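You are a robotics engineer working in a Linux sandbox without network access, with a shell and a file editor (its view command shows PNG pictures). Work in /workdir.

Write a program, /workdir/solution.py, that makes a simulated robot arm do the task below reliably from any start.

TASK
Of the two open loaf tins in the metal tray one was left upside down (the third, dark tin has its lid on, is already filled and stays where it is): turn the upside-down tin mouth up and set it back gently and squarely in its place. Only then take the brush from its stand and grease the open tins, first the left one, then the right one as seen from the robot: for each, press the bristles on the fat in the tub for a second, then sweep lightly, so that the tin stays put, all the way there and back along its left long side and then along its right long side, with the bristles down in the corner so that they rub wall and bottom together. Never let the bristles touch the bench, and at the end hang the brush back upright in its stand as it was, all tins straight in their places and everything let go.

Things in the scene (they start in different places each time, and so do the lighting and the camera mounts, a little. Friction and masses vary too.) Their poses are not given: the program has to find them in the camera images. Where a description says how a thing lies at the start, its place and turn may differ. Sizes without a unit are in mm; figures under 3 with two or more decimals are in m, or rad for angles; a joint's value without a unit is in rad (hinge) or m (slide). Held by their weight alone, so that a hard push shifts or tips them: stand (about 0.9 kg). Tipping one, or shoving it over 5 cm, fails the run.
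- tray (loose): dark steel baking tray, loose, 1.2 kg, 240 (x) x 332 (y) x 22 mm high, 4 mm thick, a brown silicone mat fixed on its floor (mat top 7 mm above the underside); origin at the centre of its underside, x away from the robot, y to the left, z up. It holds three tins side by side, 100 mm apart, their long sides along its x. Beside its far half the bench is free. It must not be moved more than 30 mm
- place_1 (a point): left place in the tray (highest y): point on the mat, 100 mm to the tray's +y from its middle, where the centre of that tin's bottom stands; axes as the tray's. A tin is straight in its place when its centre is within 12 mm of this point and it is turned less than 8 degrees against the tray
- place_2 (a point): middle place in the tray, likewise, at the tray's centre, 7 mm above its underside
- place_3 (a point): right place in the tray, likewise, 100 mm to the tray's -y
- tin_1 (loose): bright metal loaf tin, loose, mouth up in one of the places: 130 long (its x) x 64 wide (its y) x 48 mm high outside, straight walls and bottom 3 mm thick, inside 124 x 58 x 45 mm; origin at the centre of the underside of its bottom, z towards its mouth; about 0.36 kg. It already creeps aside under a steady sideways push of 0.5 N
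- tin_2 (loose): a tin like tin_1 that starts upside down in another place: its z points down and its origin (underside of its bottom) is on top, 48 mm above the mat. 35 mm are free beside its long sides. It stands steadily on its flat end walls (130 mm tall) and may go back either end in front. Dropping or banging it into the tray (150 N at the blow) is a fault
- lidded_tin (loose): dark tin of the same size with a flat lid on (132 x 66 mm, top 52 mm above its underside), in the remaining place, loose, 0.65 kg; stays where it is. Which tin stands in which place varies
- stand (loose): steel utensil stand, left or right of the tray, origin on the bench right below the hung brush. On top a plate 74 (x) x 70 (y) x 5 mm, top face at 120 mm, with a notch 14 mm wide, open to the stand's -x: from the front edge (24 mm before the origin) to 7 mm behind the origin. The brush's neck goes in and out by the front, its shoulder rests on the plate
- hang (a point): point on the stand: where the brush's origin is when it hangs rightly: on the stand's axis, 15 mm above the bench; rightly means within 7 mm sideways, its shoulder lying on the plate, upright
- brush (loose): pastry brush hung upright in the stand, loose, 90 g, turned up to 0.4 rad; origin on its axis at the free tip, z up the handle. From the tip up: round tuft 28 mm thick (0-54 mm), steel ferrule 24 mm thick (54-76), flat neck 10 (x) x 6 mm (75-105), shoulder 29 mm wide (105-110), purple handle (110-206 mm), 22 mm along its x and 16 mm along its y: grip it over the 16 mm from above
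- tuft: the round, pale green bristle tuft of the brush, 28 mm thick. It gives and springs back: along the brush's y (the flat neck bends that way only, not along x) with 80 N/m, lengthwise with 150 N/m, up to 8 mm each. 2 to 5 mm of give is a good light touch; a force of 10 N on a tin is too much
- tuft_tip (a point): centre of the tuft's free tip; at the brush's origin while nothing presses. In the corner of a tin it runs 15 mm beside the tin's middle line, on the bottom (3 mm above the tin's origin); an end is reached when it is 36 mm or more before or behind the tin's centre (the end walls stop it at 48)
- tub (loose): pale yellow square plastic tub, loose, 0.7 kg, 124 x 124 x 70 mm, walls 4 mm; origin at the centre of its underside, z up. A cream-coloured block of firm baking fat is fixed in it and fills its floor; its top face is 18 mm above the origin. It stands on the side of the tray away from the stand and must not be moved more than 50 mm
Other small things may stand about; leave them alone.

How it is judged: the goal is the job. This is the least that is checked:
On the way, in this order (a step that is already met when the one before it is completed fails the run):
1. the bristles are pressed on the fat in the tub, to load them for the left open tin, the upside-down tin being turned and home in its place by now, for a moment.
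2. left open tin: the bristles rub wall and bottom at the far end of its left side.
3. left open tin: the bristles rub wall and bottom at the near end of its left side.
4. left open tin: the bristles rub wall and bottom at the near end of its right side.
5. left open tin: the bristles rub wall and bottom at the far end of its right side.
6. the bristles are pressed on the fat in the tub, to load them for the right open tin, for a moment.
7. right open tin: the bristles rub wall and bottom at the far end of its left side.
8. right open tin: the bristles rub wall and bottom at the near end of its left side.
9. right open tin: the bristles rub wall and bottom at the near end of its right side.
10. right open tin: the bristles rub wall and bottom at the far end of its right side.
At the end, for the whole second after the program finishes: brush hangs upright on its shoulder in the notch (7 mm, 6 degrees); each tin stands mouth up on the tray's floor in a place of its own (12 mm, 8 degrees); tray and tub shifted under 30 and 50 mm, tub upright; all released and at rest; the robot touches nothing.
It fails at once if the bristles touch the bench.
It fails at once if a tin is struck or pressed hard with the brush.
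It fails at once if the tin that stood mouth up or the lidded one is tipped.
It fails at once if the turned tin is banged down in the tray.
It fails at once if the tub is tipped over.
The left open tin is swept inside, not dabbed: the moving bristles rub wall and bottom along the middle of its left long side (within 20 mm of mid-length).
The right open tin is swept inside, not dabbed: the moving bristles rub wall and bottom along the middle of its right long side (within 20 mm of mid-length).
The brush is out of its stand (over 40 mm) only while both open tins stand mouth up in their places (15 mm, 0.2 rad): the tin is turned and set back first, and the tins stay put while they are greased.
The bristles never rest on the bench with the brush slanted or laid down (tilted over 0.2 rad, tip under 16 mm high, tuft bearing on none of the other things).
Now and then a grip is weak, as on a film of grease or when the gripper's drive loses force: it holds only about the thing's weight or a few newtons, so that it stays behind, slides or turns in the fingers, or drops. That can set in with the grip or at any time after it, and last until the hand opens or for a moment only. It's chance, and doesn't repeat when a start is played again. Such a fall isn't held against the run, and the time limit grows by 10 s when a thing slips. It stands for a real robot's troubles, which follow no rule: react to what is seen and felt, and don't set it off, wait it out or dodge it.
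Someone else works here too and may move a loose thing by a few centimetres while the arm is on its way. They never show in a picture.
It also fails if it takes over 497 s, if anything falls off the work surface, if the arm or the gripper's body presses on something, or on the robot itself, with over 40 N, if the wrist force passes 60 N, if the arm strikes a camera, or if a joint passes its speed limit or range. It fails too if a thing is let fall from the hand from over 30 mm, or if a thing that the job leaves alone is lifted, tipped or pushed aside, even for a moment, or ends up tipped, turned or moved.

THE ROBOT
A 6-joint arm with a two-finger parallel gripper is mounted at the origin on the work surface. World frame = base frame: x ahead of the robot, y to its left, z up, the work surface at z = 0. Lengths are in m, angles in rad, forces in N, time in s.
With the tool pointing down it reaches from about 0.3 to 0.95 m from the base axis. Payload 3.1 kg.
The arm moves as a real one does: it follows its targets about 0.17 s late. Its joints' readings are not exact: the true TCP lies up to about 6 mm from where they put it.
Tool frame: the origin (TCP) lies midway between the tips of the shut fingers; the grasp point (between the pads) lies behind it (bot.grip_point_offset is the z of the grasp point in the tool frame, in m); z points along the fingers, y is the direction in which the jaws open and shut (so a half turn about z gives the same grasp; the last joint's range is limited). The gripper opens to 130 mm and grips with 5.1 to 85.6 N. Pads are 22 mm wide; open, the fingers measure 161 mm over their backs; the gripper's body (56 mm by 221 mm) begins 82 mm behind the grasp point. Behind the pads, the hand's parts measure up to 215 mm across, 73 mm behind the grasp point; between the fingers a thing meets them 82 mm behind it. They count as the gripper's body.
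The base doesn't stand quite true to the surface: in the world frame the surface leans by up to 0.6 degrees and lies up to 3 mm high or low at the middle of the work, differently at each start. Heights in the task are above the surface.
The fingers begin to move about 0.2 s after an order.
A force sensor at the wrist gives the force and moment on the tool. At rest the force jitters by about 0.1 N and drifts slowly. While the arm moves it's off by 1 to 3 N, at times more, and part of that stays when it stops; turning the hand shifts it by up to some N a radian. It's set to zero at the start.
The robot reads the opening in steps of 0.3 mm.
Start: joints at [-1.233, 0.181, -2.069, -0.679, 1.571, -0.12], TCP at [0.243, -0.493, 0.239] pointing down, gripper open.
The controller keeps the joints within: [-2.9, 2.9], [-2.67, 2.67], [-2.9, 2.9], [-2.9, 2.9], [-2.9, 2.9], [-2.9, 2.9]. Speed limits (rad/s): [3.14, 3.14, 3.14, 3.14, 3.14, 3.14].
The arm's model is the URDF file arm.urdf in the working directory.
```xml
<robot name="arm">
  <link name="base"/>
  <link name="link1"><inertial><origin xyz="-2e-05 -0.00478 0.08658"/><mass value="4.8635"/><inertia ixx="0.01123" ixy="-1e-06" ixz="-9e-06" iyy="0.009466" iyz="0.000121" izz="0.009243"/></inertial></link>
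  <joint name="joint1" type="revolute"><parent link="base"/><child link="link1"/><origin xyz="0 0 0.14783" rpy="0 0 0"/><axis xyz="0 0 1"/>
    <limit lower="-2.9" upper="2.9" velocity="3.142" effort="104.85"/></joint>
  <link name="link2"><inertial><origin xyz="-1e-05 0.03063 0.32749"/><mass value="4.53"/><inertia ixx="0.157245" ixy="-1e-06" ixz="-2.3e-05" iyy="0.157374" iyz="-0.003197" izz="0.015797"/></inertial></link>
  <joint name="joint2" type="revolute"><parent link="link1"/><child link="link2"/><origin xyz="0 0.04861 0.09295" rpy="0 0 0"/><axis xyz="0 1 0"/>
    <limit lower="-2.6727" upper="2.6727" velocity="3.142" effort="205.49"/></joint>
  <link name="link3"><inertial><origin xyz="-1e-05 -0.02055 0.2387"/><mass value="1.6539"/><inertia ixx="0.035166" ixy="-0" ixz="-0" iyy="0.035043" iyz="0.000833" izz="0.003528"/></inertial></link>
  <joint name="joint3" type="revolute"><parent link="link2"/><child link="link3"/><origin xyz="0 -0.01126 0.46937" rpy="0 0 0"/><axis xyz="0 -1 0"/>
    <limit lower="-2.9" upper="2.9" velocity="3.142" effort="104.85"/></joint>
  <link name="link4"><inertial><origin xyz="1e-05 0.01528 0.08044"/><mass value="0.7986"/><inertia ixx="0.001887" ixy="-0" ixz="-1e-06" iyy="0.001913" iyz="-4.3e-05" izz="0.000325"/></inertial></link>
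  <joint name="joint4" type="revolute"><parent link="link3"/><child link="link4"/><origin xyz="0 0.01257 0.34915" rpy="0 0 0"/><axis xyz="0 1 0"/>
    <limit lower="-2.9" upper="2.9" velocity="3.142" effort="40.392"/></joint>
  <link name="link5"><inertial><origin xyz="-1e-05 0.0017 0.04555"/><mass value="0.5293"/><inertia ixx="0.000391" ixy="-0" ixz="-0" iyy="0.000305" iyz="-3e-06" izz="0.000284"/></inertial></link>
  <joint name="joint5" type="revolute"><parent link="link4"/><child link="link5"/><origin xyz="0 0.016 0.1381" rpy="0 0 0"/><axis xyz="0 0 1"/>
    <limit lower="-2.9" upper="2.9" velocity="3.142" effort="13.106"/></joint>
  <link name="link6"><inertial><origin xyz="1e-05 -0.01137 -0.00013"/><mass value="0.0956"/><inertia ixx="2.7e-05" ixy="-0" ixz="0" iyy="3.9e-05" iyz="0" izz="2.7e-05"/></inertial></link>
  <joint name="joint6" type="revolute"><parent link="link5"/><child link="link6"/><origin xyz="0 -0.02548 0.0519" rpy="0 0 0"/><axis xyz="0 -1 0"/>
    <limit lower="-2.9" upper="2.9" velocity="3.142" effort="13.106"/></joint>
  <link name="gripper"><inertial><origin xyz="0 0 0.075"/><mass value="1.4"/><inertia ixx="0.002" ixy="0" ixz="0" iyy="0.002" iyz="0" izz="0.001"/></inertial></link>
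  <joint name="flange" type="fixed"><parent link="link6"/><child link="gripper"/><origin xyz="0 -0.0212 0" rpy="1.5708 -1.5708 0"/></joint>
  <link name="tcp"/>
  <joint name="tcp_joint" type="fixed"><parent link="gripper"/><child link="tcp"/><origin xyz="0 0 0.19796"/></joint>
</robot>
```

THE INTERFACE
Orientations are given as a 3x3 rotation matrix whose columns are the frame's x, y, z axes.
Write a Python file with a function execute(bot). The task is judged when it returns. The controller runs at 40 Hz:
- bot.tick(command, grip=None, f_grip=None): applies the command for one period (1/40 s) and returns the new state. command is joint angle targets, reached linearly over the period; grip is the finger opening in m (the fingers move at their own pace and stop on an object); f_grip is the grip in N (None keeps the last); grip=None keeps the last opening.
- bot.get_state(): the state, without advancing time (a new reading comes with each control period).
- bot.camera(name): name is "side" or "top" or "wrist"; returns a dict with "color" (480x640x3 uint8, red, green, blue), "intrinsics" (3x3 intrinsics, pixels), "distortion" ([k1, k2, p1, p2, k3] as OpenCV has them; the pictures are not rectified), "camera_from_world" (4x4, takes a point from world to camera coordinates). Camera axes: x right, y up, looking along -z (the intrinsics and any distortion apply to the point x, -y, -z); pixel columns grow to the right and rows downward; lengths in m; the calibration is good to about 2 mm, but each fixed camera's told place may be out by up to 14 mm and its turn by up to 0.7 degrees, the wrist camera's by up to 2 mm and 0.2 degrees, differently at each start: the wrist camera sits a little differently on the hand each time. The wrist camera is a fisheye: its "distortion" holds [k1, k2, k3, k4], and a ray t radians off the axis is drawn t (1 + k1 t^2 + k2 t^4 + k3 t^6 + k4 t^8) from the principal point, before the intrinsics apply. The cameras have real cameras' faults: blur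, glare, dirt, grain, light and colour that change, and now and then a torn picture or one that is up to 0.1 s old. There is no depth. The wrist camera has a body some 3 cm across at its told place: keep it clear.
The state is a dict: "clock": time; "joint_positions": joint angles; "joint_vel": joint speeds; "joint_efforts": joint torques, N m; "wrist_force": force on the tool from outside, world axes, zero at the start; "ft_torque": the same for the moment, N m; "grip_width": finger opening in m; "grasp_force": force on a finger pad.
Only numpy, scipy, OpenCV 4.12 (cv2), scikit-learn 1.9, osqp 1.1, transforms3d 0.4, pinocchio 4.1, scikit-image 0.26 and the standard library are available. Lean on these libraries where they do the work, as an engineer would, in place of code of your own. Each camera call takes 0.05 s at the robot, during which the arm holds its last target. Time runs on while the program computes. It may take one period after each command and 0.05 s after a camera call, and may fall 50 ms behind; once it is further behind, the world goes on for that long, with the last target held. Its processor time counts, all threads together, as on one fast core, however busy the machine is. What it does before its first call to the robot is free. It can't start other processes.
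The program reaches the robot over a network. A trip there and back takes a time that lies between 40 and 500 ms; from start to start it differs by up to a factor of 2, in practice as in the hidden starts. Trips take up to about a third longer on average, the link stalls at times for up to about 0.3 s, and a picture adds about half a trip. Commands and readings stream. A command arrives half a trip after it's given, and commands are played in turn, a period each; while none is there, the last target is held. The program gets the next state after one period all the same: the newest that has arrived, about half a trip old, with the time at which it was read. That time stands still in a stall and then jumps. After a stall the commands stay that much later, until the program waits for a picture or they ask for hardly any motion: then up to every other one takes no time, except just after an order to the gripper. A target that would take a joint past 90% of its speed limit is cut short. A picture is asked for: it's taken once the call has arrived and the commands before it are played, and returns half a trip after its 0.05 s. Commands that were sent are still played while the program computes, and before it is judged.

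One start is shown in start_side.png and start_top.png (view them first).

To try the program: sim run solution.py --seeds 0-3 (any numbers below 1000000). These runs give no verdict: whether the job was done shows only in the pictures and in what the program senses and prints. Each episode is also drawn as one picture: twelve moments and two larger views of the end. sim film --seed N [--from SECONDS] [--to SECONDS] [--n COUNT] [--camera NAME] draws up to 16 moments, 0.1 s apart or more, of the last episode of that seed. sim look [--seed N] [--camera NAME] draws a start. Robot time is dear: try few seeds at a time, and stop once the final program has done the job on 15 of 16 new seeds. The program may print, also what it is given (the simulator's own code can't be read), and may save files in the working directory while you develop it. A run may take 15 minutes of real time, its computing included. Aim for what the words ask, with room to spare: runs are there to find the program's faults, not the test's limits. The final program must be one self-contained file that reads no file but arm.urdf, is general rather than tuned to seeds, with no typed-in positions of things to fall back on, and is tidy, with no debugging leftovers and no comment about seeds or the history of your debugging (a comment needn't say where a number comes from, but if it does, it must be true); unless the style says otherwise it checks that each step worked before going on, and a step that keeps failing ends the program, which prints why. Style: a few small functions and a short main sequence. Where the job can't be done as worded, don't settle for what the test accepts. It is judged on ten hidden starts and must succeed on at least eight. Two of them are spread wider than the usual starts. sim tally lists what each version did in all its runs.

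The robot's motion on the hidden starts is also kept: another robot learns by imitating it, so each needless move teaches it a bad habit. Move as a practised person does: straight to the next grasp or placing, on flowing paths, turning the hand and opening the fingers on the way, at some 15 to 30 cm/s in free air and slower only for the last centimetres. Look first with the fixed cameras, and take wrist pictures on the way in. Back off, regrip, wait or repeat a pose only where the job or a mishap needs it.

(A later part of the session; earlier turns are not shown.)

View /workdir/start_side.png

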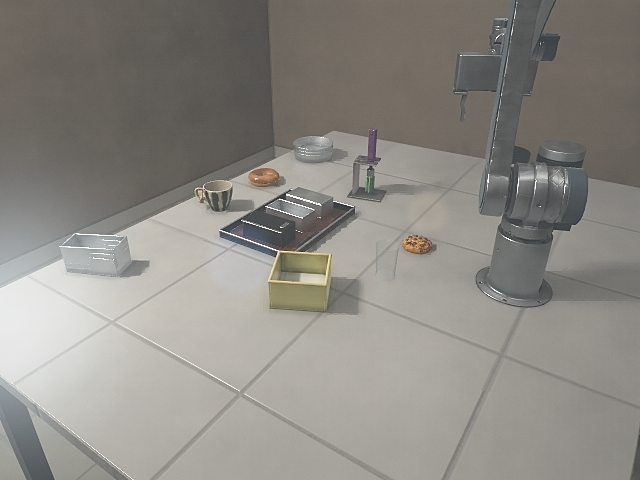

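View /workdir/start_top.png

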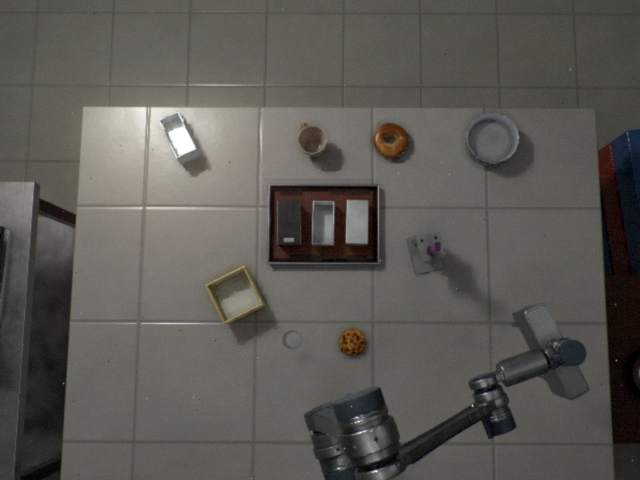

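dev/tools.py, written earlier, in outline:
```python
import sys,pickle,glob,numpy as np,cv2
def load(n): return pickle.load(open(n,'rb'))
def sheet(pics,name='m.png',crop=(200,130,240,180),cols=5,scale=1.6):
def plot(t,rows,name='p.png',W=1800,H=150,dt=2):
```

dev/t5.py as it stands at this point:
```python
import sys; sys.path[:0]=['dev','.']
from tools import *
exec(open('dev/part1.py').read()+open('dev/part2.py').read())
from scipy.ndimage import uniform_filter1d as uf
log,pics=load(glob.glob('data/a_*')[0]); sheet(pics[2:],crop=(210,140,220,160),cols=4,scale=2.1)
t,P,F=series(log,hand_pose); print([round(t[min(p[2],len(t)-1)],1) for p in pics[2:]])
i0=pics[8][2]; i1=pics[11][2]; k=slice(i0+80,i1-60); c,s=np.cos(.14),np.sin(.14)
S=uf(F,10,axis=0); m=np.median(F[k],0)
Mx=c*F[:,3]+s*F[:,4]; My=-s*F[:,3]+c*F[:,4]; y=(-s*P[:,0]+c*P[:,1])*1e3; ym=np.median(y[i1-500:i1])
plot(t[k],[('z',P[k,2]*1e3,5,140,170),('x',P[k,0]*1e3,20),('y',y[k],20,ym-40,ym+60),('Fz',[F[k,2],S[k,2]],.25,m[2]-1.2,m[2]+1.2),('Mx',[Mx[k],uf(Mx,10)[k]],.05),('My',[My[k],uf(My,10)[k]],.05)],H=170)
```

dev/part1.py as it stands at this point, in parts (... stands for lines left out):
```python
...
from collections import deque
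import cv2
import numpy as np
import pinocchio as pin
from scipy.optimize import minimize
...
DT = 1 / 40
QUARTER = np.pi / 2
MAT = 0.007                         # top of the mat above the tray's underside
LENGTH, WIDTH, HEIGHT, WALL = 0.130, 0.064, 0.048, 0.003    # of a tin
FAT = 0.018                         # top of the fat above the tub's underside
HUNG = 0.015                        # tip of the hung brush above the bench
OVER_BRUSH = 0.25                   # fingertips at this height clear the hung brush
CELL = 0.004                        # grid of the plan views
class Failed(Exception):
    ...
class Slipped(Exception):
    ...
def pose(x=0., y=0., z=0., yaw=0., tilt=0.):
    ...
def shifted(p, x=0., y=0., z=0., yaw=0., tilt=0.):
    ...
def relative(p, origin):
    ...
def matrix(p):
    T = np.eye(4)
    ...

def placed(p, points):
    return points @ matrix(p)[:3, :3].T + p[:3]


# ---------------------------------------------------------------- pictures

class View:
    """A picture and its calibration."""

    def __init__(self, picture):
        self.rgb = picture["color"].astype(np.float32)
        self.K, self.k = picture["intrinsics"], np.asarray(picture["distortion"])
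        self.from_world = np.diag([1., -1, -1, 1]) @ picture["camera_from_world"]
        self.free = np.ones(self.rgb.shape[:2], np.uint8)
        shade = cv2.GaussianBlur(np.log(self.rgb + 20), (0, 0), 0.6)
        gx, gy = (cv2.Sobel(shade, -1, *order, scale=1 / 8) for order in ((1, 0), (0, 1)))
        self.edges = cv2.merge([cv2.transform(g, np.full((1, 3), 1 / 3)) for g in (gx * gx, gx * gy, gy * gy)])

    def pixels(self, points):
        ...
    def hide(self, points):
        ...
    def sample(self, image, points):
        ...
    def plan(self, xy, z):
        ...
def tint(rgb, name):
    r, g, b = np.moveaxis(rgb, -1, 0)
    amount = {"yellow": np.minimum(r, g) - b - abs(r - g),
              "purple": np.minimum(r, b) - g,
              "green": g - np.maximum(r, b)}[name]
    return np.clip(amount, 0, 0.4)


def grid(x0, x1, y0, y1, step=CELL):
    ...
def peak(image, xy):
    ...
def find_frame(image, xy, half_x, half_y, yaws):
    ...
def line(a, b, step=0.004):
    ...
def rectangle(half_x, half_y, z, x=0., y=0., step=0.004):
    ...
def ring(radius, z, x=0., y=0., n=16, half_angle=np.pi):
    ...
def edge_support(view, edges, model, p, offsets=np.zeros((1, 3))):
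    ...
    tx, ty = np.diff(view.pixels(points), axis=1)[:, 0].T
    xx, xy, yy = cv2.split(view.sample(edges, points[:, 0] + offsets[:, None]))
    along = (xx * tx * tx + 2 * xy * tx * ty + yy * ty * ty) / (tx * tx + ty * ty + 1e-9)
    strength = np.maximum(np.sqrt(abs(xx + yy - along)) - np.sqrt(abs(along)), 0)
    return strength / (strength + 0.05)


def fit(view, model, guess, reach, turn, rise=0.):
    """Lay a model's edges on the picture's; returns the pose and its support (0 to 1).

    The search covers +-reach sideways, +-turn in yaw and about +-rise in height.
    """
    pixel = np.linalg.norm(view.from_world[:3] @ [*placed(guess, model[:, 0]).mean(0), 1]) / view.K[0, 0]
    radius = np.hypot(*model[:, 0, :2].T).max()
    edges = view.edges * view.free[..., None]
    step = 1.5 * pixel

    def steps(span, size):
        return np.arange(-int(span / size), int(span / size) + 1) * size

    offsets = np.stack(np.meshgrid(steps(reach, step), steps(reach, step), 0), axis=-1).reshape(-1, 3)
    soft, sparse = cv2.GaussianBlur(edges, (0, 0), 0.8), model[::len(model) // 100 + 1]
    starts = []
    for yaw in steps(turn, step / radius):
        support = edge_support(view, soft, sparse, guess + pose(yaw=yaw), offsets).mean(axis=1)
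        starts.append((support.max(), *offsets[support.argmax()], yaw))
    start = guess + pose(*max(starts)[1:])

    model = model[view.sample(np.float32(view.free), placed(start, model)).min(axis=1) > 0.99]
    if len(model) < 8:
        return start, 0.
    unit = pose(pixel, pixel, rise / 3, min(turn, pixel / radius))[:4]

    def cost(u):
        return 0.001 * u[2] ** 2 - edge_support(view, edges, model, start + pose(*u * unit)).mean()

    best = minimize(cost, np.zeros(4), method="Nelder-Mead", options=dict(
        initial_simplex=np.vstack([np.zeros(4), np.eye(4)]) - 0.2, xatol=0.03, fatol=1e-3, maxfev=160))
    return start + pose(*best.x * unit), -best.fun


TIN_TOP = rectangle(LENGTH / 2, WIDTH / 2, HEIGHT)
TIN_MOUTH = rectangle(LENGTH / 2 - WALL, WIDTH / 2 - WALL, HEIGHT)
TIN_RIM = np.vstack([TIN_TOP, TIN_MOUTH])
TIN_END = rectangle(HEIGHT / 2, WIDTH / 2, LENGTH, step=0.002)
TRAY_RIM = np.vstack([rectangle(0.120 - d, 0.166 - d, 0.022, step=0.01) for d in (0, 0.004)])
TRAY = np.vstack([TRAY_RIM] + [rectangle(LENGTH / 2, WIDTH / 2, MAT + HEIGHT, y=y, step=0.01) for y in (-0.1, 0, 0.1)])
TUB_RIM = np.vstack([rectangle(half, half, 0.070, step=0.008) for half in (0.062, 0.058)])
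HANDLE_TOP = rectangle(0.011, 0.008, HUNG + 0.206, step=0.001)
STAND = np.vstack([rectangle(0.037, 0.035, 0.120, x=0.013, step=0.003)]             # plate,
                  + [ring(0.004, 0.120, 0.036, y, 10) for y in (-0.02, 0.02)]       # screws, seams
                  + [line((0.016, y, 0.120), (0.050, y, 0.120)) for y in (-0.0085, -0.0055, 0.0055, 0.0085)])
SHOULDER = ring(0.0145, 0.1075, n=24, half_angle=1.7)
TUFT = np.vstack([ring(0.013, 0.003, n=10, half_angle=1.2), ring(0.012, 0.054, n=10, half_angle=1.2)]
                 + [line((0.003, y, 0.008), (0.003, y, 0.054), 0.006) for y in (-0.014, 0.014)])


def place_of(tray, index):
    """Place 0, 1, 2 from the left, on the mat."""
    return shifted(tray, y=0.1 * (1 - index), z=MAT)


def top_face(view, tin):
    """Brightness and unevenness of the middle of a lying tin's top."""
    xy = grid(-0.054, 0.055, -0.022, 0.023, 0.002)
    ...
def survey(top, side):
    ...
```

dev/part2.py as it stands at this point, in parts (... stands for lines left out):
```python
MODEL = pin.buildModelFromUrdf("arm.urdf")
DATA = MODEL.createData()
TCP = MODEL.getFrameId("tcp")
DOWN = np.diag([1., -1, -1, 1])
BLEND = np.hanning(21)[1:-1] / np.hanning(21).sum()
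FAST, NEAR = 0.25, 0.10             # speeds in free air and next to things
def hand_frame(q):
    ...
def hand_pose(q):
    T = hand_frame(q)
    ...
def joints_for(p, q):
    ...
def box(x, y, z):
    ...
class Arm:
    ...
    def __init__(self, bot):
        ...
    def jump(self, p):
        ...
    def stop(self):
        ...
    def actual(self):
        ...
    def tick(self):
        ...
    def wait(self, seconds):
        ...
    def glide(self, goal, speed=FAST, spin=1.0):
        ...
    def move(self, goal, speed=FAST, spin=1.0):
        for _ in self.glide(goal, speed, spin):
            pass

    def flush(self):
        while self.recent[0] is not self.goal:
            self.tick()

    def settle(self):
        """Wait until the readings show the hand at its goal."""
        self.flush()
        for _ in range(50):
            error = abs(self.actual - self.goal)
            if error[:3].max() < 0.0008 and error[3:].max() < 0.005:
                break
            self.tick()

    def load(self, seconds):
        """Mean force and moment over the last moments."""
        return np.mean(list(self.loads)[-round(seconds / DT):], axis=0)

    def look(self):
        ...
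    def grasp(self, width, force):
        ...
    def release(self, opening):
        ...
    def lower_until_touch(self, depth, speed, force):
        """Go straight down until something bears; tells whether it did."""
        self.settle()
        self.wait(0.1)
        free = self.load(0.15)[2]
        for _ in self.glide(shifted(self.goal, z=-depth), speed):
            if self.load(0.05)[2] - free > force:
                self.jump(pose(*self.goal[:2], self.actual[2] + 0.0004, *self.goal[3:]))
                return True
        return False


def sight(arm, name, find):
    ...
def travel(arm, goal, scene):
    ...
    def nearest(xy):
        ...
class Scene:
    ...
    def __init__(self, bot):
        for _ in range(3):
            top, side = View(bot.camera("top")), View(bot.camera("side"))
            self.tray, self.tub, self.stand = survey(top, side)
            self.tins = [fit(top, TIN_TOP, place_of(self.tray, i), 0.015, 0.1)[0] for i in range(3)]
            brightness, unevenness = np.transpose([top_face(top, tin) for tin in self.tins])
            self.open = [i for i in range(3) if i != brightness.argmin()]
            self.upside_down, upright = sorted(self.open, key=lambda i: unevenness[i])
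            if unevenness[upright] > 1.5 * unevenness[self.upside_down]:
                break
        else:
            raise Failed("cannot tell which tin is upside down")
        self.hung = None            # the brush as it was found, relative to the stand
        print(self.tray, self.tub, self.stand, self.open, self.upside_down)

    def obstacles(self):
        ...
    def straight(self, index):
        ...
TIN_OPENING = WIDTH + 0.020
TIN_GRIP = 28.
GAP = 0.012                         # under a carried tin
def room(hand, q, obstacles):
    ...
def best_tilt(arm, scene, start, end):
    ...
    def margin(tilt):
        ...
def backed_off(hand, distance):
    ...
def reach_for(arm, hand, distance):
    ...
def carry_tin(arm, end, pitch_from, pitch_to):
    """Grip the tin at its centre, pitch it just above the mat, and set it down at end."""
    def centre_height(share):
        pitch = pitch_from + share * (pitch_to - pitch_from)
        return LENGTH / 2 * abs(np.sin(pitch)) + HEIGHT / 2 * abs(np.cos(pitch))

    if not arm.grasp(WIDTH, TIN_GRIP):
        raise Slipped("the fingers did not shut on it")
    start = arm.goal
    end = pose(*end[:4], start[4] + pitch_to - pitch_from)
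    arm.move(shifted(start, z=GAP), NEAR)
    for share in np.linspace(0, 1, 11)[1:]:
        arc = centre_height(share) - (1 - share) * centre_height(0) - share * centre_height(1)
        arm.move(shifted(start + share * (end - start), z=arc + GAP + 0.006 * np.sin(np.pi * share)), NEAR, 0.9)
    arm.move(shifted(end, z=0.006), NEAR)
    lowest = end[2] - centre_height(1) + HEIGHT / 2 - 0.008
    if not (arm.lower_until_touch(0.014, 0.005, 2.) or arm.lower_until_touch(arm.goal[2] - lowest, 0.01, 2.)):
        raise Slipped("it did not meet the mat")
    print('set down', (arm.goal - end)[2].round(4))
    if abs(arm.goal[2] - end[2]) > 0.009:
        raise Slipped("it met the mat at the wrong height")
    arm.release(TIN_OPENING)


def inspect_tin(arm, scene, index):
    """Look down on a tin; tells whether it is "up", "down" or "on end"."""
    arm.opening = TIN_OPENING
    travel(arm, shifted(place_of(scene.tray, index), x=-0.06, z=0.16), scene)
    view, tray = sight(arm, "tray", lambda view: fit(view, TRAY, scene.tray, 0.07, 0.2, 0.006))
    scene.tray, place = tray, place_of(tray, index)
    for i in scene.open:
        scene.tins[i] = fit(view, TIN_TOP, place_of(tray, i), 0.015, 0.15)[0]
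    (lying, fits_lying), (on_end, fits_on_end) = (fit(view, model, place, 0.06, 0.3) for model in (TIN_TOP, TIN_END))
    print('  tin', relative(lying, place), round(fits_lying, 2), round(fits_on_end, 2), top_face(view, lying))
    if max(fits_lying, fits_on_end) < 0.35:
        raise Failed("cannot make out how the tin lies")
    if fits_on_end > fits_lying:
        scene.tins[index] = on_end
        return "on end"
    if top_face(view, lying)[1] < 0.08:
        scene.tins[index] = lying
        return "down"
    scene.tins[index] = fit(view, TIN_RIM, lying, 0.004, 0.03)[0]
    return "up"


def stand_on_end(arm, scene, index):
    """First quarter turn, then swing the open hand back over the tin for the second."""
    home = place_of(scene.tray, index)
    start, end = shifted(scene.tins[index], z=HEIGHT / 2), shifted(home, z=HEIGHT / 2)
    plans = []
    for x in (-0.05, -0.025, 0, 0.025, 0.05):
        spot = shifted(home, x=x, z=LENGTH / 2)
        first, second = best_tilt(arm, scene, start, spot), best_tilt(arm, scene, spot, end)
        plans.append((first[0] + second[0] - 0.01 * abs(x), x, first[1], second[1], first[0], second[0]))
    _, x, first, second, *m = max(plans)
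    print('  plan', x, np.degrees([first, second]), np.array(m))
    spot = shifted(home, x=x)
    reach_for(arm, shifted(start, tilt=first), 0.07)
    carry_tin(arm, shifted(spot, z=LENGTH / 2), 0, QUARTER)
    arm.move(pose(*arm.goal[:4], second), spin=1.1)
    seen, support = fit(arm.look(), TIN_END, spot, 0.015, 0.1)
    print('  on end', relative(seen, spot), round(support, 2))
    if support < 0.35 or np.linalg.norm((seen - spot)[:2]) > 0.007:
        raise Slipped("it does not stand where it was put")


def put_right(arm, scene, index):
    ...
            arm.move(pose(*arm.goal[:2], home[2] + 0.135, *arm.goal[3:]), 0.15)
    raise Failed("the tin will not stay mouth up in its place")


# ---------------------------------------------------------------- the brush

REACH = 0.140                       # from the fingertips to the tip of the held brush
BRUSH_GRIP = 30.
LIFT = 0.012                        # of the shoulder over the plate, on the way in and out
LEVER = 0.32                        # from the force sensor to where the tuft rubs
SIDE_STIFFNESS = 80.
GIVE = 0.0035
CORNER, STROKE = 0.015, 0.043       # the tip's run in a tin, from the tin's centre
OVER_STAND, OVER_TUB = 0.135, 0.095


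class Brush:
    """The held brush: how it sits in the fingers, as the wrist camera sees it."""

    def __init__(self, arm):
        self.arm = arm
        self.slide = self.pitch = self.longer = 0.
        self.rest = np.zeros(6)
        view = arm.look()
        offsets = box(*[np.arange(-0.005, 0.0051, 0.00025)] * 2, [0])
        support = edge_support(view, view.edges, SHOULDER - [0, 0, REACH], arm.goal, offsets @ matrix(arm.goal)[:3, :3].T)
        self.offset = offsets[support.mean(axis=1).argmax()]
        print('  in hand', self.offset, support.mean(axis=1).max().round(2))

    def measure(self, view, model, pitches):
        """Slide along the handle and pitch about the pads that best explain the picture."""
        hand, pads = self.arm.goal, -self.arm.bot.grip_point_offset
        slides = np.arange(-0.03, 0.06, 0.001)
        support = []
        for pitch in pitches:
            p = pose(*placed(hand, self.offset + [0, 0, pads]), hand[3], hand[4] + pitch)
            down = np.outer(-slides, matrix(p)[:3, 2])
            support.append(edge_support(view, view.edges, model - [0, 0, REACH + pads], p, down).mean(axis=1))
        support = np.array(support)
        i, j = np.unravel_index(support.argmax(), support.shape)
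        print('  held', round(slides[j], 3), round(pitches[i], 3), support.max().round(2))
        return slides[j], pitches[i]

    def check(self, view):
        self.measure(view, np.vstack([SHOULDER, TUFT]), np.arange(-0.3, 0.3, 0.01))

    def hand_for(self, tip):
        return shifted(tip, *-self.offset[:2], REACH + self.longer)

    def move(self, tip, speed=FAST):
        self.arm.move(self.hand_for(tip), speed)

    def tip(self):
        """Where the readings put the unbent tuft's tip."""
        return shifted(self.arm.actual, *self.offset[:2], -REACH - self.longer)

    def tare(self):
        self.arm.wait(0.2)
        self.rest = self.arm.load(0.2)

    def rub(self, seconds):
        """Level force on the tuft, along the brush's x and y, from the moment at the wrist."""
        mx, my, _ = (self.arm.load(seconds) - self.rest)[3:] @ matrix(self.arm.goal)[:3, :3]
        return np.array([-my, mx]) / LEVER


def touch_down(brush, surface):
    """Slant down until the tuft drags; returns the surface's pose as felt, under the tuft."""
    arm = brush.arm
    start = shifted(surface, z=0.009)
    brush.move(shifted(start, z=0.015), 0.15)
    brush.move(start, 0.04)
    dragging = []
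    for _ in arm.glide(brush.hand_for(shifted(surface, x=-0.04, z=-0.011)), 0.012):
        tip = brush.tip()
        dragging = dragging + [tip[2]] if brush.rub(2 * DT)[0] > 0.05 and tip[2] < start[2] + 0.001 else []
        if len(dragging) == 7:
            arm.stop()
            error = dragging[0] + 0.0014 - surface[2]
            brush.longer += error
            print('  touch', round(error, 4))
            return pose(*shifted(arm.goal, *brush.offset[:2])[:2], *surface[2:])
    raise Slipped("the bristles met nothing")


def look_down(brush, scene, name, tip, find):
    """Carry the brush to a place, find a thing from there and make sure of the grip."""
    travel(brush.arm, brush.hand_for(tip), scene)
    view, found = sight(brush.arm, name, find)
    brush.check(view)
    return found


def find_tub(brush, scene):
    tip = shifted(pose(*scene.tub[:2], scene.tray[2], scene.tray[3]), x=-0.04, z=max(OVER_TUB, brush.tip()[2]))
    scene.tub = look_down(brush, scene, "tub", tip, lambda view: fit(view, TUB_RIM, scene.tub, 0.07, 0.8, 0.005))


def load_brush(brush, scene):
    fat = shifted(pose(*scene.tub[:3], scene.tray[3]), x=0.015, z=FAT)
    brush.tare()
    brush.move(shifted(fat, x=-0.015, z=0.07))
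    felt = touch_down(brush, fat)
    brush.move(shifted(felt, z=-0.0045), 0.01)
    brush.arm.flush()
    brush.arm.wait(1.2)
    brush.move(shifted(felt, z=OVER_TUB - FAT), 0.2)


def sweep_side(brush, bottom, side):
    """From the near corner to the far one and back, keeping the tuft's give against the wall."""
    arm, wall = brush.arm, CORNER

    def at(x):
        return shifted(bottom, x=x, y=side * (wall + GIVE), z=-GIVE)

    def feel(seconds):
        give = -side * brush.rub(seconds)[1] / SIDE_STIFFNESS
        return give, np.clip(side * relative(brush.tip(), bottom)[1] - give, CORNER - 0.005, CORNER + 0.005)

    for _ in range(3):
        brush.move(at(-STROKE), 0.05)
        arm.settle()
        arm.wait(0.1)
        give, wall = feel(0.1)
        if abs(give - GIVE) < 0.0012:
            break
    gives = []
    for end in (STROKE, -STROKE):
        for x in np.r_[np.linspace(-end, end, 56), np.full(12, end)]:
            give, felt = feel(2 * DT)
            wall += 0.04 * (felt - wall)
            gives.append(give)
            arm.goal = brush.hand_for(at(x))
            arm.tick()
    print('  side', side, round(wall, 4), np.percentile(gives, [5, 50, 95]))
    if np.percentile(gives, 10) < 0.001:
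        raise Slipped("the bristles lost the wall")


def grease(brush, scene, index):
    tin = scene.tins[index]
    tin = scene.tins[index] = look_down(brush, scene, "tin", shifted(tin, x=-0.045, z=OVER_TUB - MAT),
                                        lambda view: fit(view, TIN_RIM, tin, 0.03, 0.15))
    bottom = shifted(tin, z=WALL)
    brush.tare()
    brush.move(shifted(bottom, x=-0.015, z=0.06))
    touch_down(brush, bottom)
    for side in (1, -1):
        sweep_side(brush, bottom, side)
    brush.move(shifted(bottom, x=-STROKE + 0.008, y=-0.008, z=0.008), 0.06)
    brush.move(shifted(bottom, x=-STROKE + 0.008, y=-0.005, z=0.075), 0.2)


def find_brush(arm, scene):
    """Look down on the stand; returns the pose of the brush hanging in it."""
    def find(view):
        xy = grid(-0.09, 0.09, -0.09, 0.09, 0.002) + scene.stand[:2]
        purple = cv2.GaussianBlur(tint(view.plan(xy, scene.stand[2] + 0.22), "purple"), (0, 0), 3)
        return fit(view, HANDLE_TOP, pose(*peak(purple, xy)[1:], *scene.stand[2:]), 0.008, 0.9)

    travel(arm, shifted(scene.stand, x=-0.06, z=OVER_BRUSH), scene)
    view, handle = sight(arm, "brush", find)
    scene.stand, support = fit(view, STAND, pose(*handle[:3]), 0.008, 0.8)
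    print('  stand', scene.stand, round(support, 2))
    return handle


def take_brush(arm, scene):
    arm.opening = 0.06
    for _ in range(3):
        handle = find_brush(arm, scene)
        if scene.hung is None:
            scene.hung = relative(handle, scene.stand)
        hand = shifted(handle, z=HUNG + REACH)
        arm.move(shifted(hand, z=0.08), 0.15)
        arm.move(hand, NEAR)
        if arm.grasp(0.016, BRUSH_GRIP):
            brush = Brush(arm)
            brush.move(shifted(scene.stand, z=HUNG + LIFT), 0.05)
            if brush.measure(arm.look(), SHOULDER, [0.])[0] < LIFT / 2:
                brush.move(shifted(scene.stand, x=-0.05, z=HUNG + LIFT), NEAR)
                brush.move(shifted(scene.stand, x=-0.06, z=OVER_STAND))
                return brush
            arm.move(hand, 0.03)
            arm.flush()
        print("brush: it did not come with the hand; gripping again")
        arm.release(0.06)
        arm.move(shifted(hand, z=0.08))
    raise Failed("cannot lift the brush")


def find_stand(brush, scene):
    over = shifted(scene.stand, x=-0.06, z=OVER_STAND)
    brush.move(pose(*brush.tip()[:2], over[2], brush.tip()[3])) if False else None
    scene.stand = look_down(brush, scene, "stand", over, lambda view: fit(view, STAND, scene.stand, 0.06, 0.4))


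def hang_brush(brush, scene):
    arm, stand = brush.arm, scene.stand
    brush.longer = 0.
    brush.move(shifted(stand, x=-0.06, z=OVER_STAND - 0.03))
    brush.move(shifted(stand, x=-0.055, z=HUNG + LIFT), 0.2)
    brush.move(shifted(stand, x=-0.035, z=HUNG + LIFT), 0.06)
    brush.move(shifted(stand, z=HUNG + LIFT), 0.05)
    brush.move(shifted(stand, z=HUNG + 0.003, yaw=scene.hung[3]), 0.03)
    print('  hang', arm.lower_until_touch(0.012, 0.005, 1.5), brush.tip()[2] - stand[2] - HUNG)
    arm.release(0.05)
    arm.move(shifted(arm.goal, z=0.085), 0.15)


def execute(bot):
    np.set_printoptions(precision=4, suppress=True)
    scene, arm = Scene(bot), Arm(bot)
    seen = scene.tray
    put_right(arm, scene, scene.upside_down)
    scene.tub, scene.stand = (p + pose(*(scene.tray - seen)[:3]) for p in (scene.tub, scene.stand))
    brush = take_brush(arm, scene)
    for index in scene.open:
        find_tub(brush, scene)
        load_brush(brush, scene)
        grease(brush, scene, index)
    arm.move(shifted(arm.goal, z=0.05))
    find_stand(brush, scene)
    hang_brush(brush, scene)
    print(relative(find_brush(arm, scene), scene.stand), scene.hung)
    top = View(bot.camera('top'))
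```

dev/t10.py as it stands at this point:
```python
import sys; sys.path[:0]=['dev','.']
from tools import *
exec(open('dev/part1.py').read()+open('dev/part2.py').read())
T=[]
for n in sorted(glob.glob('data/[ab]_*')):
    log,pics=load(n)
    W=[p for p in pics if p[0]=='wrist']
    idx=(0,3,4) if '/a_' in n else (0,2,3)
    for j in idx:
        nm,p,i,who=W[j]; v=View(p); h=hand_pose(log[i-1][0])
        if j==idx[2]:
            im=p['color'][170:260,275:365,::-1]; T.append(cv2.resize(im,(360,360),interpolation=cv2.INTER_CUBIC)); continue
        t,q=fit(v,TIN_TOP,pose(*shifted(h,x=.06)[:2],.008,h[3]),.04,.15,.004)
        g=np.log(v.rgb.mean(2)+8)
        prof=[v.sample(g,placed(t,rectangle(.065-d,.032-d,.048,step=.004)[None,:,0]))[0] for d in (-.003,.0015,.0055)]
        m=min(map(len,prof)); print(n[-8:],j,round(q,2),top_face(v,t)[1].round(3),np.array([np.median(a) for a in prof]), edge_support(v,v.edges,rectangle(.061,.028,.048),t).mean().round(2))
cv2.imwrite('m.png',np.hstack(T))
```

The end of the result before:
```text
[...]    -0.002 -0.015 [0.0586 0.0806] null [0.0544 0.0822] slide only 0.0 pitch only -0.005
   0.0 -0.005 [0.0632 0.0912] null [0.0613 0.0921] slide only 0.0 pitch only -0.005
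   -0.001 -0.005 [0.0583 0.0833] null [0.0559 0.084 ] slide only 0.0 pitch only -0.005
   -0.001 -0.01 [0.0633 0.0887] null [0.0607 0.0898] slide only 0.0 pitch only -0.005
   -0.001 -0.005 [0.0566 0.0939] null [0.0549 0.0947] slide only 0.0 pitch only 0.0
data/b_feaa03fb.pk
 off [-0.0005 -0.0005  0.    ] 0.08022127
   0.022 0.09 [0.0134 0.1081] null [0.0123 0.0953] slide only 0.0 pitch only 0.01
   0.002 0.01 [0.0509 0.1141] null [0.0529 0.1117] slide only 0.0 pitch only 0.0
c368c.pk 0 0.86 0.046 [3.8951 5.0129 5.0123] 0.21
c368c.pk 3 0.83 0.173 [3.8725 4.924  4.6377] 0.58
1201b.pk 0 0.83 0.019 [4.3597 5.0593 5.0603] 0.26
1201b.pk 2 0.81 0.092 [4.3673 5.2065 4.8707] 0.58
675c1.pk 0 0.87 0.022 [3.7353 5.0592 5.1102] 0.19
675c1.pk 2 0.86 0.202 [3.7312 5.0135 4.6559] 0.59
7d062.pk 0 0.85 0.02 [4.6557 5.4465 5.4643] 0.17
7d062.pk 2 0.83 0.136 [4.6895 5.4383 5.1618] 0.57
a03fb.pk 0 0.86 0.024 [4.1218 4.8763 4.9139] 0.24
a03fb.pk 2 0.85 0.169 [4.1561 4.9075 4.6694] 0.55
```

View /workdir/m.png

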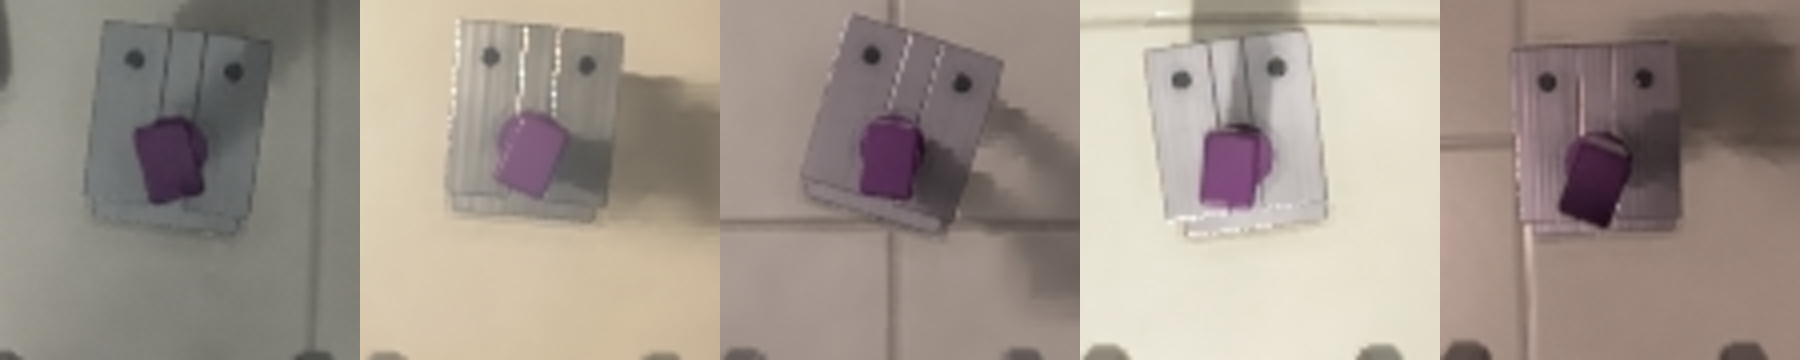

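```bash
cd /workdir; python3 - <<'E'
p=open('dev/part1.py').read()+open('dev/part2.py').read()
def rep(a,b,n=1):
    global p
    assert p.count(a)>=1,a
    p=p.replace(a,b)
rep('''        shade = cv2.GaussianBlur(np.log(self.rgb + 20), (0, 0), 0.6)
        gx, gy = (cv2.Sobel(shade, -1, *order, scale=1 / 8) for order in ((1, 0), (0, 1)))
        self.edges = cv2.merge([cv2.transform(g, np.full((1, 3), 1 / 3)) for g in (gx * gx, gx * gy, gy * gy)])
''','''        self.edges = edges_of(np.log(self.rgb + 20))

    def greenness(self):
        """Positive on the tuft, negative on the handle."""
        return cv2.transform(np.log(self.rgb + 8), np.array([[-0.5, 1, -0.5]]))
''')
rep('''class View:''','''def edges_of(image):
    """The structure tensor (xx, xy, yy) of every pixel, averaged over the colours."""
    smooth = cv2.GaussianBlur(image, (0, 0), 0.6)
    gx, gy = (np.atleast_3d(cv2.Sobel(smooth, -1, *order, scale=1 / 8)) for order in ((1, 0), (0, 1)))
    return np.dstack([np.einsum("ijk,ijk->ij", a, b) for a, b in ((gx, gx), (gx, gy), (gy, gy))]) / gx.shape[2]


class View:''')
rep('''def fit(view, model, guess, reach, turn, rise=0.):''','''def fit(view, model, guess, reach, turn, rise=0., edges=None):''')
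rep("edges = view.edges * view.free[..., None]","edges = (view.edges if edges is None else edges) * view.free[..., None]")
rep('''TIN_MOUTH = rectangle(LENGTH / 2 - WALL, WIDTH / 2 - WALL, HEIGHT)
TIN_RIM = np.vstack([TIN_TOP, TIN_MOUTH])''','''TIN_RIM = np.vstack([TIN_TOP, rectangle(LENGTH / 2 - WALL, WIDTH / 2 - WALL, HEIGHT)])
TIN_MOUTH = rectangle(LENGTH / 2 - 0.004, WIDTH / 2 - 0.004, HEIGHT)''')
rep('''HANDLE_TOP = rectangle(0.011, 0.008, HUNG + 0.206, step=0.001)''','''HUNG_BRUSH = np.vstack([rectangle(0.011, 0.008, HUNG + 0.206, step=0.001), ring(0.014, HUNG + 0.110, n=30)])''')
i=p.index('SHOULDER = ring'); j=p.index('\n\ndef place_of')
p=p[:i]+'''SHOULDER = ring(0.0128, 0.110, n=15, half_angle=1.7)[:, 0]
TUFT_ROOT = ring(0.013, 0.054, n=15, half_angle=1.6)[:, 0]
'''+p[j:]
rep('''              "purple": np.minimum(r, b) - g,
              "green": g - np.maximum(r, b)}[name]''','''              "purple": np.minimum(r, b) - g}[name]''')
rep('''        """Mean force and moment over the last moments."""
        return np.mean(''','''        """Force and moment over the last moments."""
        return np.median(''')
rep('''        for _ in self.glide(shifted(self.goal, z=-depth), speed):
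            if self.load(0.05)[2] - free > force:''','''        for _ in self.glide_through(shifted(self.goal, z=-depth), speed):
            if self.load(2 * DT)[2] - free > force:''')
i=p.index('    def settle(self)'); j=p.index('    def load(')
p=p[:i]+'''    def glide_through(self, goal, speed):
        """Like glide, but goes on until the readings show the hand at the goal."""
        if goal is not self.goal:
            yield from self.glide(goal, speed)
        for _ in range(70):
            error = abs(self.actual - self.goal)
            if self.recent[0] is self.goal and error[:3].max() < 0.0008 and error[3:].max() < 0.005:
                break
            self.tick()
            yield

    def settle(self):
        for _ in self.glide_through(self.goal, NEAR):
            pass

'''+p[j:]
rep('''    arm.move(shifted(end, z=0.006), NEAR)
    lowest = end[2] - centre_height(1) + HEIGHT / 2 - 0.008
    if not (arm.lower_until_touch(0.014, 0.005, 2.) or arm.lower_until_touch(arm.goal[2] - lowest, 0.01, 2.)):
        raise Slipped("it did not meet the mat")
    print('set down', (arm.goal - end)[2].round(4))
    if abs(arm.goal[2] - end[2]) > 0.009:''','''    arm.move(shifted(end, z=0.008), NEAR)
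    lowest = end[2] - centre_height(1) + HEIGHT / 2 - 0.009
    if not arm.lower_until_touch(arm.goal[2] - lowest, 0.006, 2.):
        raise Slipped("it did not meet the mat")
    print('set down', (arm.goal - end)[2].round(4))
    if abs(arm.goal[2] - end[2]) > 0.009:''')
rep('''    print('  tin', relative(lying, place), round(fits_lying, 2), round(fits_on_end, 2), top_face(view, lying))
''','''    mouth = edge_support(view, view.edges, TIN_MOUTH, lying).mean() / fits_lying
    print('  tin', relative(lying, place), np.round([fits_lying, fits_on_end, mouth], 2))
''')
rep("if top_face(view, lying)[1] < 0.08:","if mouth < 0.47:")
rep('''    seen, support = fit(arm.look(), TIN_END, spot, 0.015, 0.1)
    print('  on end', relative(seen, spot), round(support, 2))
    if support < 0.35 or np.linalg.norm((seen - spot)[:2]) > 0.007:
        raise Slipped("it does not stand where it was put")
''','''    seen, support = fit(arm.look(), TIN_END, spot, 0.012, 0.1, 0.004)
    print('  on end', relative(seen, spot), round(support, 2))
    if support < 0.45:
        raise Slipped("it does not stand where it was put")
    arm.move(arm.goal + pose(*(seen - spot)[:2]), 0.04)
''')
i=p.index('class Brush:')
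p=p[:i]+'''class Brush:
    """The held brush, and how it sits in the fingers as the wrist camera sees it."""

    def __init__(self, arm):
        self.arm, self.pads = arm, -arm.bot.grip_point_offset
        self.slide = self.pitch = 0.    # down the handle and about the pads, since it was gripped
        self.longer = None              # than REACH, once a tin's bottom has been felt
        self.rest = np.zeros(6)
        self.camera, self.hand = arm.look(), arm.goal
        offsets = box(*[np.arange(-0.005, 0.0051, 0.00025)] * 2, [0])
        points = placed(self.hand, SHOULDER - [0, 0, REACH] + offsets[:, None])
        self.offset = offsets[self.camera.sample(self.spots(self.camera), points).mean(axis=1).argmin()]
        print('  in hand', self.offset)

    @staticmethod
    def spots(view):
        greenness = view.greenness()
        return cv2.GaussianBlur(greenness, (0, 0), 0.7) - cv2.GaussianBlur(greenness, (0, 0), 3)

    def measure(self, view, tuft_hidden=False):
        """The slide and pitch that best put the purple shoulder and the green tuft where they show."""
        spots, slides = self.spots(view), np.arange(-0.02, 0.06, 0.001)
        pitches = [0.] if tuft_hidden else np.arange(-0.4, 0.4, 0.01)
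        parts = np.vstack([SHOULDER, TUFT_ROOT]) - np.outer(REACH + self.pads + slides, [0, 0, 1])[:, None]
        weights = np.r_[np.full(len(SHOULDER), -1), np.full(len(TUFT_ROOT), not tuft_hidden)]
        pivot = pose(*placed(self.hand, self.offset + [0, 0, self.pads]), self.hand[3])
        match = np.array([self.camera.sample(spots, placed(shifted(pivot, tilt=pitch), parts)) @ weights
                          for pitch in pitches])
        i, j = np.unravel_index(match.argmax(), match.shape)
        print('  held', round(slides[j], 3), round(pitches[i], 3), (match.max() / 15).round(3))
        return slides[j], pitches[i]

    def slipped(self, view):
        """Tells whether the brush has moved in the fingers, and takes note of it."""
        slide, pitch = self.measure(view)
        if abs(slide - self.slide) < 0.008 and abs(pitch - self.pitch) < 0.035:
            return False
        self.slide, self.pitch = slide, pitch
        return True

    def hand_for(self, tip):
        pivot = shifted(tip, *-self.offset[:2], REACH + self.pads + self.slide, tilt=-self.pitch)
        return backed_off(pivot, -self.pads)

    def move(self, tip, speed=FAST):
        self.arm.move(self.hand_for(tip), speed)

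    def tip(self, hand):
        """Where the unbent tuft's tip is for a pose of the hand."""
        tip = shifted(backed_off(hand, self.pads), *self.offset[:2], -REACH - self.pads - self.slide)
        return pose(*tip[:4])

    def rise_to(self, height):
        tip = self.tip(self.arm.goal)
        self.move(pose(*tip[:2], max(tip[2], height), tip[3]), 0.2)

    def tare(self):
        self.arm.wait(0.3)
        self.rest = self.arm.load(0.2)

    def rub(self, seconds):
        """Level force on the tuft, along the brush's x and y, from the moment at the wrist."""
        mx, my, _ = (self.arm.load(seconds) - self.rest)[3:] @ matrix(self.arm.goal)[:3, :3]
        return np.array([-my, mx]) / LEVER


def touch_down(brush, surface, margin):
    """Slant down towards the robot until the tuft drags; returns the tip's pose at the surface."""
    arm, start = brush.arm, shifted(surface, z=margin)
    brush.move(shifted(start, z=0.015), 0.15)
    brush.move(start, 0.04)
    dragging = []
    for _ in arm.glide_through(brush.hand_for(shifted(start, x=-0.042, z=-0.021)), 0.012):
        height = brush.tip(arm.actual)[2]
        dragging = dragging + [height] if brush.rub(3 * DT)[0] > 0.05 and height < start[2] + 0.001 else []
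        if len(dragging) == 7:
            arm.stop()
            print('  touch', round(dragging[0] + 0.0014 - surface[2], 4))
            return pose(*brush.tip(arm.goal)[:2], dragging[0] + 0.0014, surface[3])
    raise Slipped("the bristles met nothing")


def look_down(brush, scene, name, tip, find):
    """Carry the brush to a place and find a thing from there; also tells whether the brush has slipped."""
    travel(brush.arm, brush.hand_for(tip), scene)
    view, found = sight(brush.arm, name, find)
    return found, brush.slipped(view)


def find_tub(brush, scene):
    height = max(OVER_TUB, brush.tip(brush.arm.goal)[2])
    over = shifted(pose(*scene.tub[:2], height, scene.tray[3]), x=-0.04)
    scene.tub, slipped = look_down(brush, scene, "tub", over, lambda view: fit(view, TUB_RIM, scene.tub, 0.07, 0.8))
    if slipped:
        raise Slipped("it has moved in the fingers")


def load_brush(brush, scene):
    """Press the bristles on the fat for a second."""
    fat = shifted(pose(*scene.tub[:3], scene.tray[3]), x=0.015, z=FAT)
    margin = 0.010
    if brush.fat is not None:
        fat[2], margin = brush.fat, 0.004
    brush.tare()
    brush.move(shifted(fat, x=-0.015, z=0.07))
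    felt = touch_down(brush, fat, margin)
    brush.fat = felt[2]
    brush.move(shifted(felt, z=-0.0045), 0.01)
    brush.arm.flush()
    brush.arm.wait(1.1)
    brush.rise_to(OVER_TUB + 0.01)


def sweep_side(brush, bottom, side):
    """From the near corner to the far one and back, keeping the tuft's give against the wall."""
    arm, wall = brush.arm, CORNER

    def at(x):
        return shifted(bottom, x=x, y=side * (wall + GIVE), z=-GIVE)

    def feel(seconds):
        give = -side * brush.rub(seconds)[1] / SIDE_STIFFNESS
        across = side * relative(brush.tip(arm.actual), bottom)[1]
        return give, np.clip(across - give, CORNER - 0.006, CORNER + 0.006)

    for _ in range(3):
        brush.move(at(-STROKE), 0.05)
        arm.settle()
        arm.wait(0.1)
        give, wall = feel(0.1)
        print('   corner', round(give, 4))
        if abs(give - GIVE) < 0.0012:
            break
    gives, drags = [], []
    for end in (STROKE, -STROKE):
        for x in np.r_[np.linspace(-end, end, 56), np.full(12, end)]:
            give, felt = feel(3 * DT)
            wall += 0.03 * (felt - wall)
            gives.append(give)
            drags.append(abs(brush.rub(3 * DT)[0]))
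            arm.goal = brush.hand_for(at(x))
            arm.tick()
    print('  side', side, round(wall, 4), np.percentile(gives, [5, 50, 95]), np.percentile(drags, [25, 50, 95, 100]))
    if np.percentile(gives, 10) < 0.001:
        raise Slipped("the bristles lost the wall")


def grease(brush, scene, index):
    last = scene.tins[index]
    tin, slipped = look_down(brush, scene, "tin", shifted(last, x=-0.045, z=OVER_TUB - MAT),
                             lambda view: fit(view, TIN_RIM, last, 0.04, 0.15))
    if slipped:
        raise Slipped("it has moved in the fingers")
    scene.tins[index], bottom, margin = tin, shifted(tin, z=WALL), 0.008
    if brush.bottom is not None:
        bottom[2], margin = brush.bottom, 0.005
    brush.tare()
    brush.move(shifted(bottom, x=-0.015, z=0.06))
    bottom[2] = brush.bottom = touch_down(brush, bottom, margin)[2]
    for side in (1, -1):
        sweep_side(brush, bottom, side)
    brush.move(shifted(bottom, x=-STROKE + 0.010, y=-0.006, z=0.008), 0.06)
    brush.rise_to(OVER_TUB)


def find_brush(arm, scene):
    """Look down on the stand; returns the pose of the brush hanging in it."""
    def find(view):
        xy = grid(-0.09, 0.09, -0.09, 0.09, 0.002) + scene.stand[:2]
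        purple = cv2.GaussianBlur(tint(view.plan(xy, scene.stand[2] + 0.22), "purple"), (0, 0), 3)
        guess = pose(*peak(purple, xy)[1:], *scene.stand[2:])
        return fit(view, HUNG_BRUSH, guess, 0.012, 0.9, edges=edges_of(2 * view.greenness()))

    travel(arm, shifted(scene.stand, x=-0.06, z=OVER_BRUSH - 0.005), scene)
    view, handle = sight(arm, "brush", find)
    scene.stand, support = fit(view, STAND, pose(*handle[:3]), 0.02, 0.8)
    print('  stand', scene.stand, round(support, 2), relative(handle, scene.stand))
    return handle


def take_brush(arm, scene, handle):
    """Lift the brush off the plate, make sure that it has come along, and draw it out of the notch."""
    hand = shifted(handle, z=HUNG + REACH)
    arm.move(shifted(hand, z=0.08), 0.15)
    arm.move(hand, NEAR)
    if arm.grasp(0.016, BRUSH_GRIP):
        brush = Brush(arm)
        brush.move(shifted(scene.stand, z=HUNG + LIFT), 0.05)
        if brush.measure(arm.look(), tuft_hidden=True)[0] < LIFT / 2:
            brush.move(shifted(scene.stand, x=-0.05, z=HUNG + LIFT), NEAR)
            brush.move(shifted(scene.stand, x=-0.06, z=OVER_STAND))
            return brush
        arm.move(hand, 0.03)
        arm.flush()
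    arm.release(BRUSH_OPENING)
    arm.move(shifted(hand, z=0.085), 0.15)
    return None


def find_stand(brush, scene):
    """Bring the brush over the front of its stand; tells whether it has slipped."""
    brush.rise_to(OVER_STAND)
    scene.stand, slipped = look_down(brush, scene, "stand", shifted(scene.stand, x=-0.06, z=OVER_STAND),
                                     lambda view: fit(view, STAND, scene.stand, 0.06, 0.4))
    return slipped


def hang_brush(brush, scene, yaw):
    arm, stand = brush.arm, scene.stand
    brush.move(shifted(stand, x=-0.06, z=OVER_STAND - 0.02))
    brush.move(shifted(stand, x=-0.055, z=HUNG + LIFT), 0.2)
    brush.move(shifted(stand, x=-0.035, z=HUNG + LIFT), 0.06)
    brush.move(shifted(stand, z=HUNG + LIFT), 0.05)
    brush.move(shifted(stand, z=HUNG + 0.004, yaw=yaw), 0.03)
    print('  hang', arm.lower_until_touch(0.014, 0.005, 1.5), brush.tip(arm.goal)[2] - stand[2] - HUNG)
    arm.release(BRUSH_OPENING)
    arm.move(shifted(arm.goal, z=0.085), 0.15)


def grease_tins(arm, scene):
    """A tin counts as greased once the next picture shows the brush still as it was gripped."""
    arm.opening = BRUSH_OPENING
    handle = find_brush(arm, scene)
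    yaw, todo = relative(handle, scene.stand)[3], list(scene.open)
    for _ in range(5):
        brush = take_brush(arm, scene, handle)
        if brush is None:
            print("brush: it did not come with the hand; gripping again")
        else:
            swept = []
            try:
                for index in list(todo):
                    find_tub(brush, scene)
                    todo = [i for i in todo if i not in swept]
                    load_brush(brush, scene)
                    grease(brush, scene, index)
                    swept.append(index)
            except Slipped as why:
                print(f"brush: {why}; hanging it up to grip it afresh")
                if not arm.held:
                    raise Failed("the brush has fallen")
                swept = []
            if not find_stand(brush, scene):
                todo = [i for i in todo if i not in swept]
            hang_brush(brush, scene, yaw)
        handle = find_brush(arm, scene)
        if not todo and np.hypot(*relative(handle, scene.stand)[:2]) < 0.006:
            return
    raise Failed("the brush keeps slipping")


def execute(bot):
    np.set_printoptions(precision=4, suppress=True)
    scene, arm = Scene(bot), Arm(bot)
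    seen = scene.tray
    put_right(arm, scene, scene.upside_down)
    scene.tub, scene.stand = (p + pose(*(scene.tray - seen)[:3]) for p in (scene.tub, scene.stand))
    grease_tins(arm, scene)
    top = View(bot.camera('top'))
    tray = fit(top, TRAY, scene.tray, 0.05, 0.1)[0]
    print([relative(fit(top, TIN_TOP, place_of(tray, i), .015, .15)[0], place_of(tray, i))[[0, 1, 3]] for i in range(3)])
'''
rep("        self.longer = None              # than REACH, once a tin's bottom has been felt\n","        self.fat = self.bottom = None   # heights at which the tip has met the fat and a tin's bottom\n")
rep("BRUSH_GRIP = 30.","BRUSH_OPENING = 0.06\nBRUSH_GRIP = 30.")
rep("        self.hung = None            # the brush as it was found, relative to the stand\n","")
open('solution.py','w').write(p)
E
mv dev/part1.py dev/old1.py; mv dev/part2.py dev/old2.py
cat > dev/t11.py <<'E'
import sys; sys.path[:0]=['dev','.']
from tools import *
from solution import *
for n in sorted(glob.glob('data/[ab]_*')):
    log,pics=load(n); W=[p for p in pics if p[0]=='wrist']; a='/a_' in n
    for j in (4 if a else 3,-1):
        nm,p,i,who=W[j]; v=View(p); h=hand_pose(log[i-1][0])
        if log[i-1][2]['grip_width']<.02: continue
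        print(n[-8:],fit(v,HUNG_BRUSH,pose(*shifted(h,x=.055)[:2],.001,0),.012,.9,edges=edges_of(2*v.greenness())))
    nm,p,i,who=W[2 if a else 1]; v=View(p); h=hand_pose(log[i-1][0]); s=pose(*h[:2],h[2]-.065,h[3]); f,q=fit(v,TIN_END,s,.012,.1,.004); print('    end',relative(f,s),q)
E
python3 dev/t11.py
```

```text
c368c.pk (array([ 0.4688, -0.279 ,  0.001 ,  0.2074,  0.    ]), np.float64(0.6327944205112271))
c368c.pk (array([ 0.4696, -0.2802,  0.001 ,  0.1313,  0.    ]), np.float64(0.6514010916707257))
    end [-0.0024  0.0008  0.0022  0.0118  0.    ] 0.7386626552930157
1201b.pk (array([ 0.4908,  0.3608,  0.001 , -0.3752,  0.    ]), np.float64(0.5276799401401786))
1201b.pk (array([ 0.4915,  0.3555,  0.001 , -0.2578,  0.    ]), np.float64(0.5558164803587498))
    end [-0.0029 -0.0012  0.0001 -0.0045  0.    ] 0.6952796859787232
675c1.pk (array([ 0.3901, -0.3286,  0.001 , -0.1105,  0.    ]), np.float64(0.680130054381881))
    end [-0.0028 -0.0008  0.0035  0.0026  0.    ] 0.7720981727498448
7d062.pk (array([ 0.5813, -0.3866,  0.001 , -0.1163,  0.    ]), np.float64(0.6390846358861697))
7d062.pk (array([ 0.5825, -0.3882,  0.001 , -0.1029,  0.    ]), np.float64(0.6809166798031505))
    end [ 0.0061  0.     -0.0003  0.0068  0.    ] 0.7505634559520448
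a03fb.pk (array([ 0.376 ,  0.3402,  0.001 , -0.3284,  0.    ]), np.float64(0.6723900920972945))
    end [ 0.0046 -0.0018  0.0007 -0.0096  0.    ] 0.6791927879335223
```

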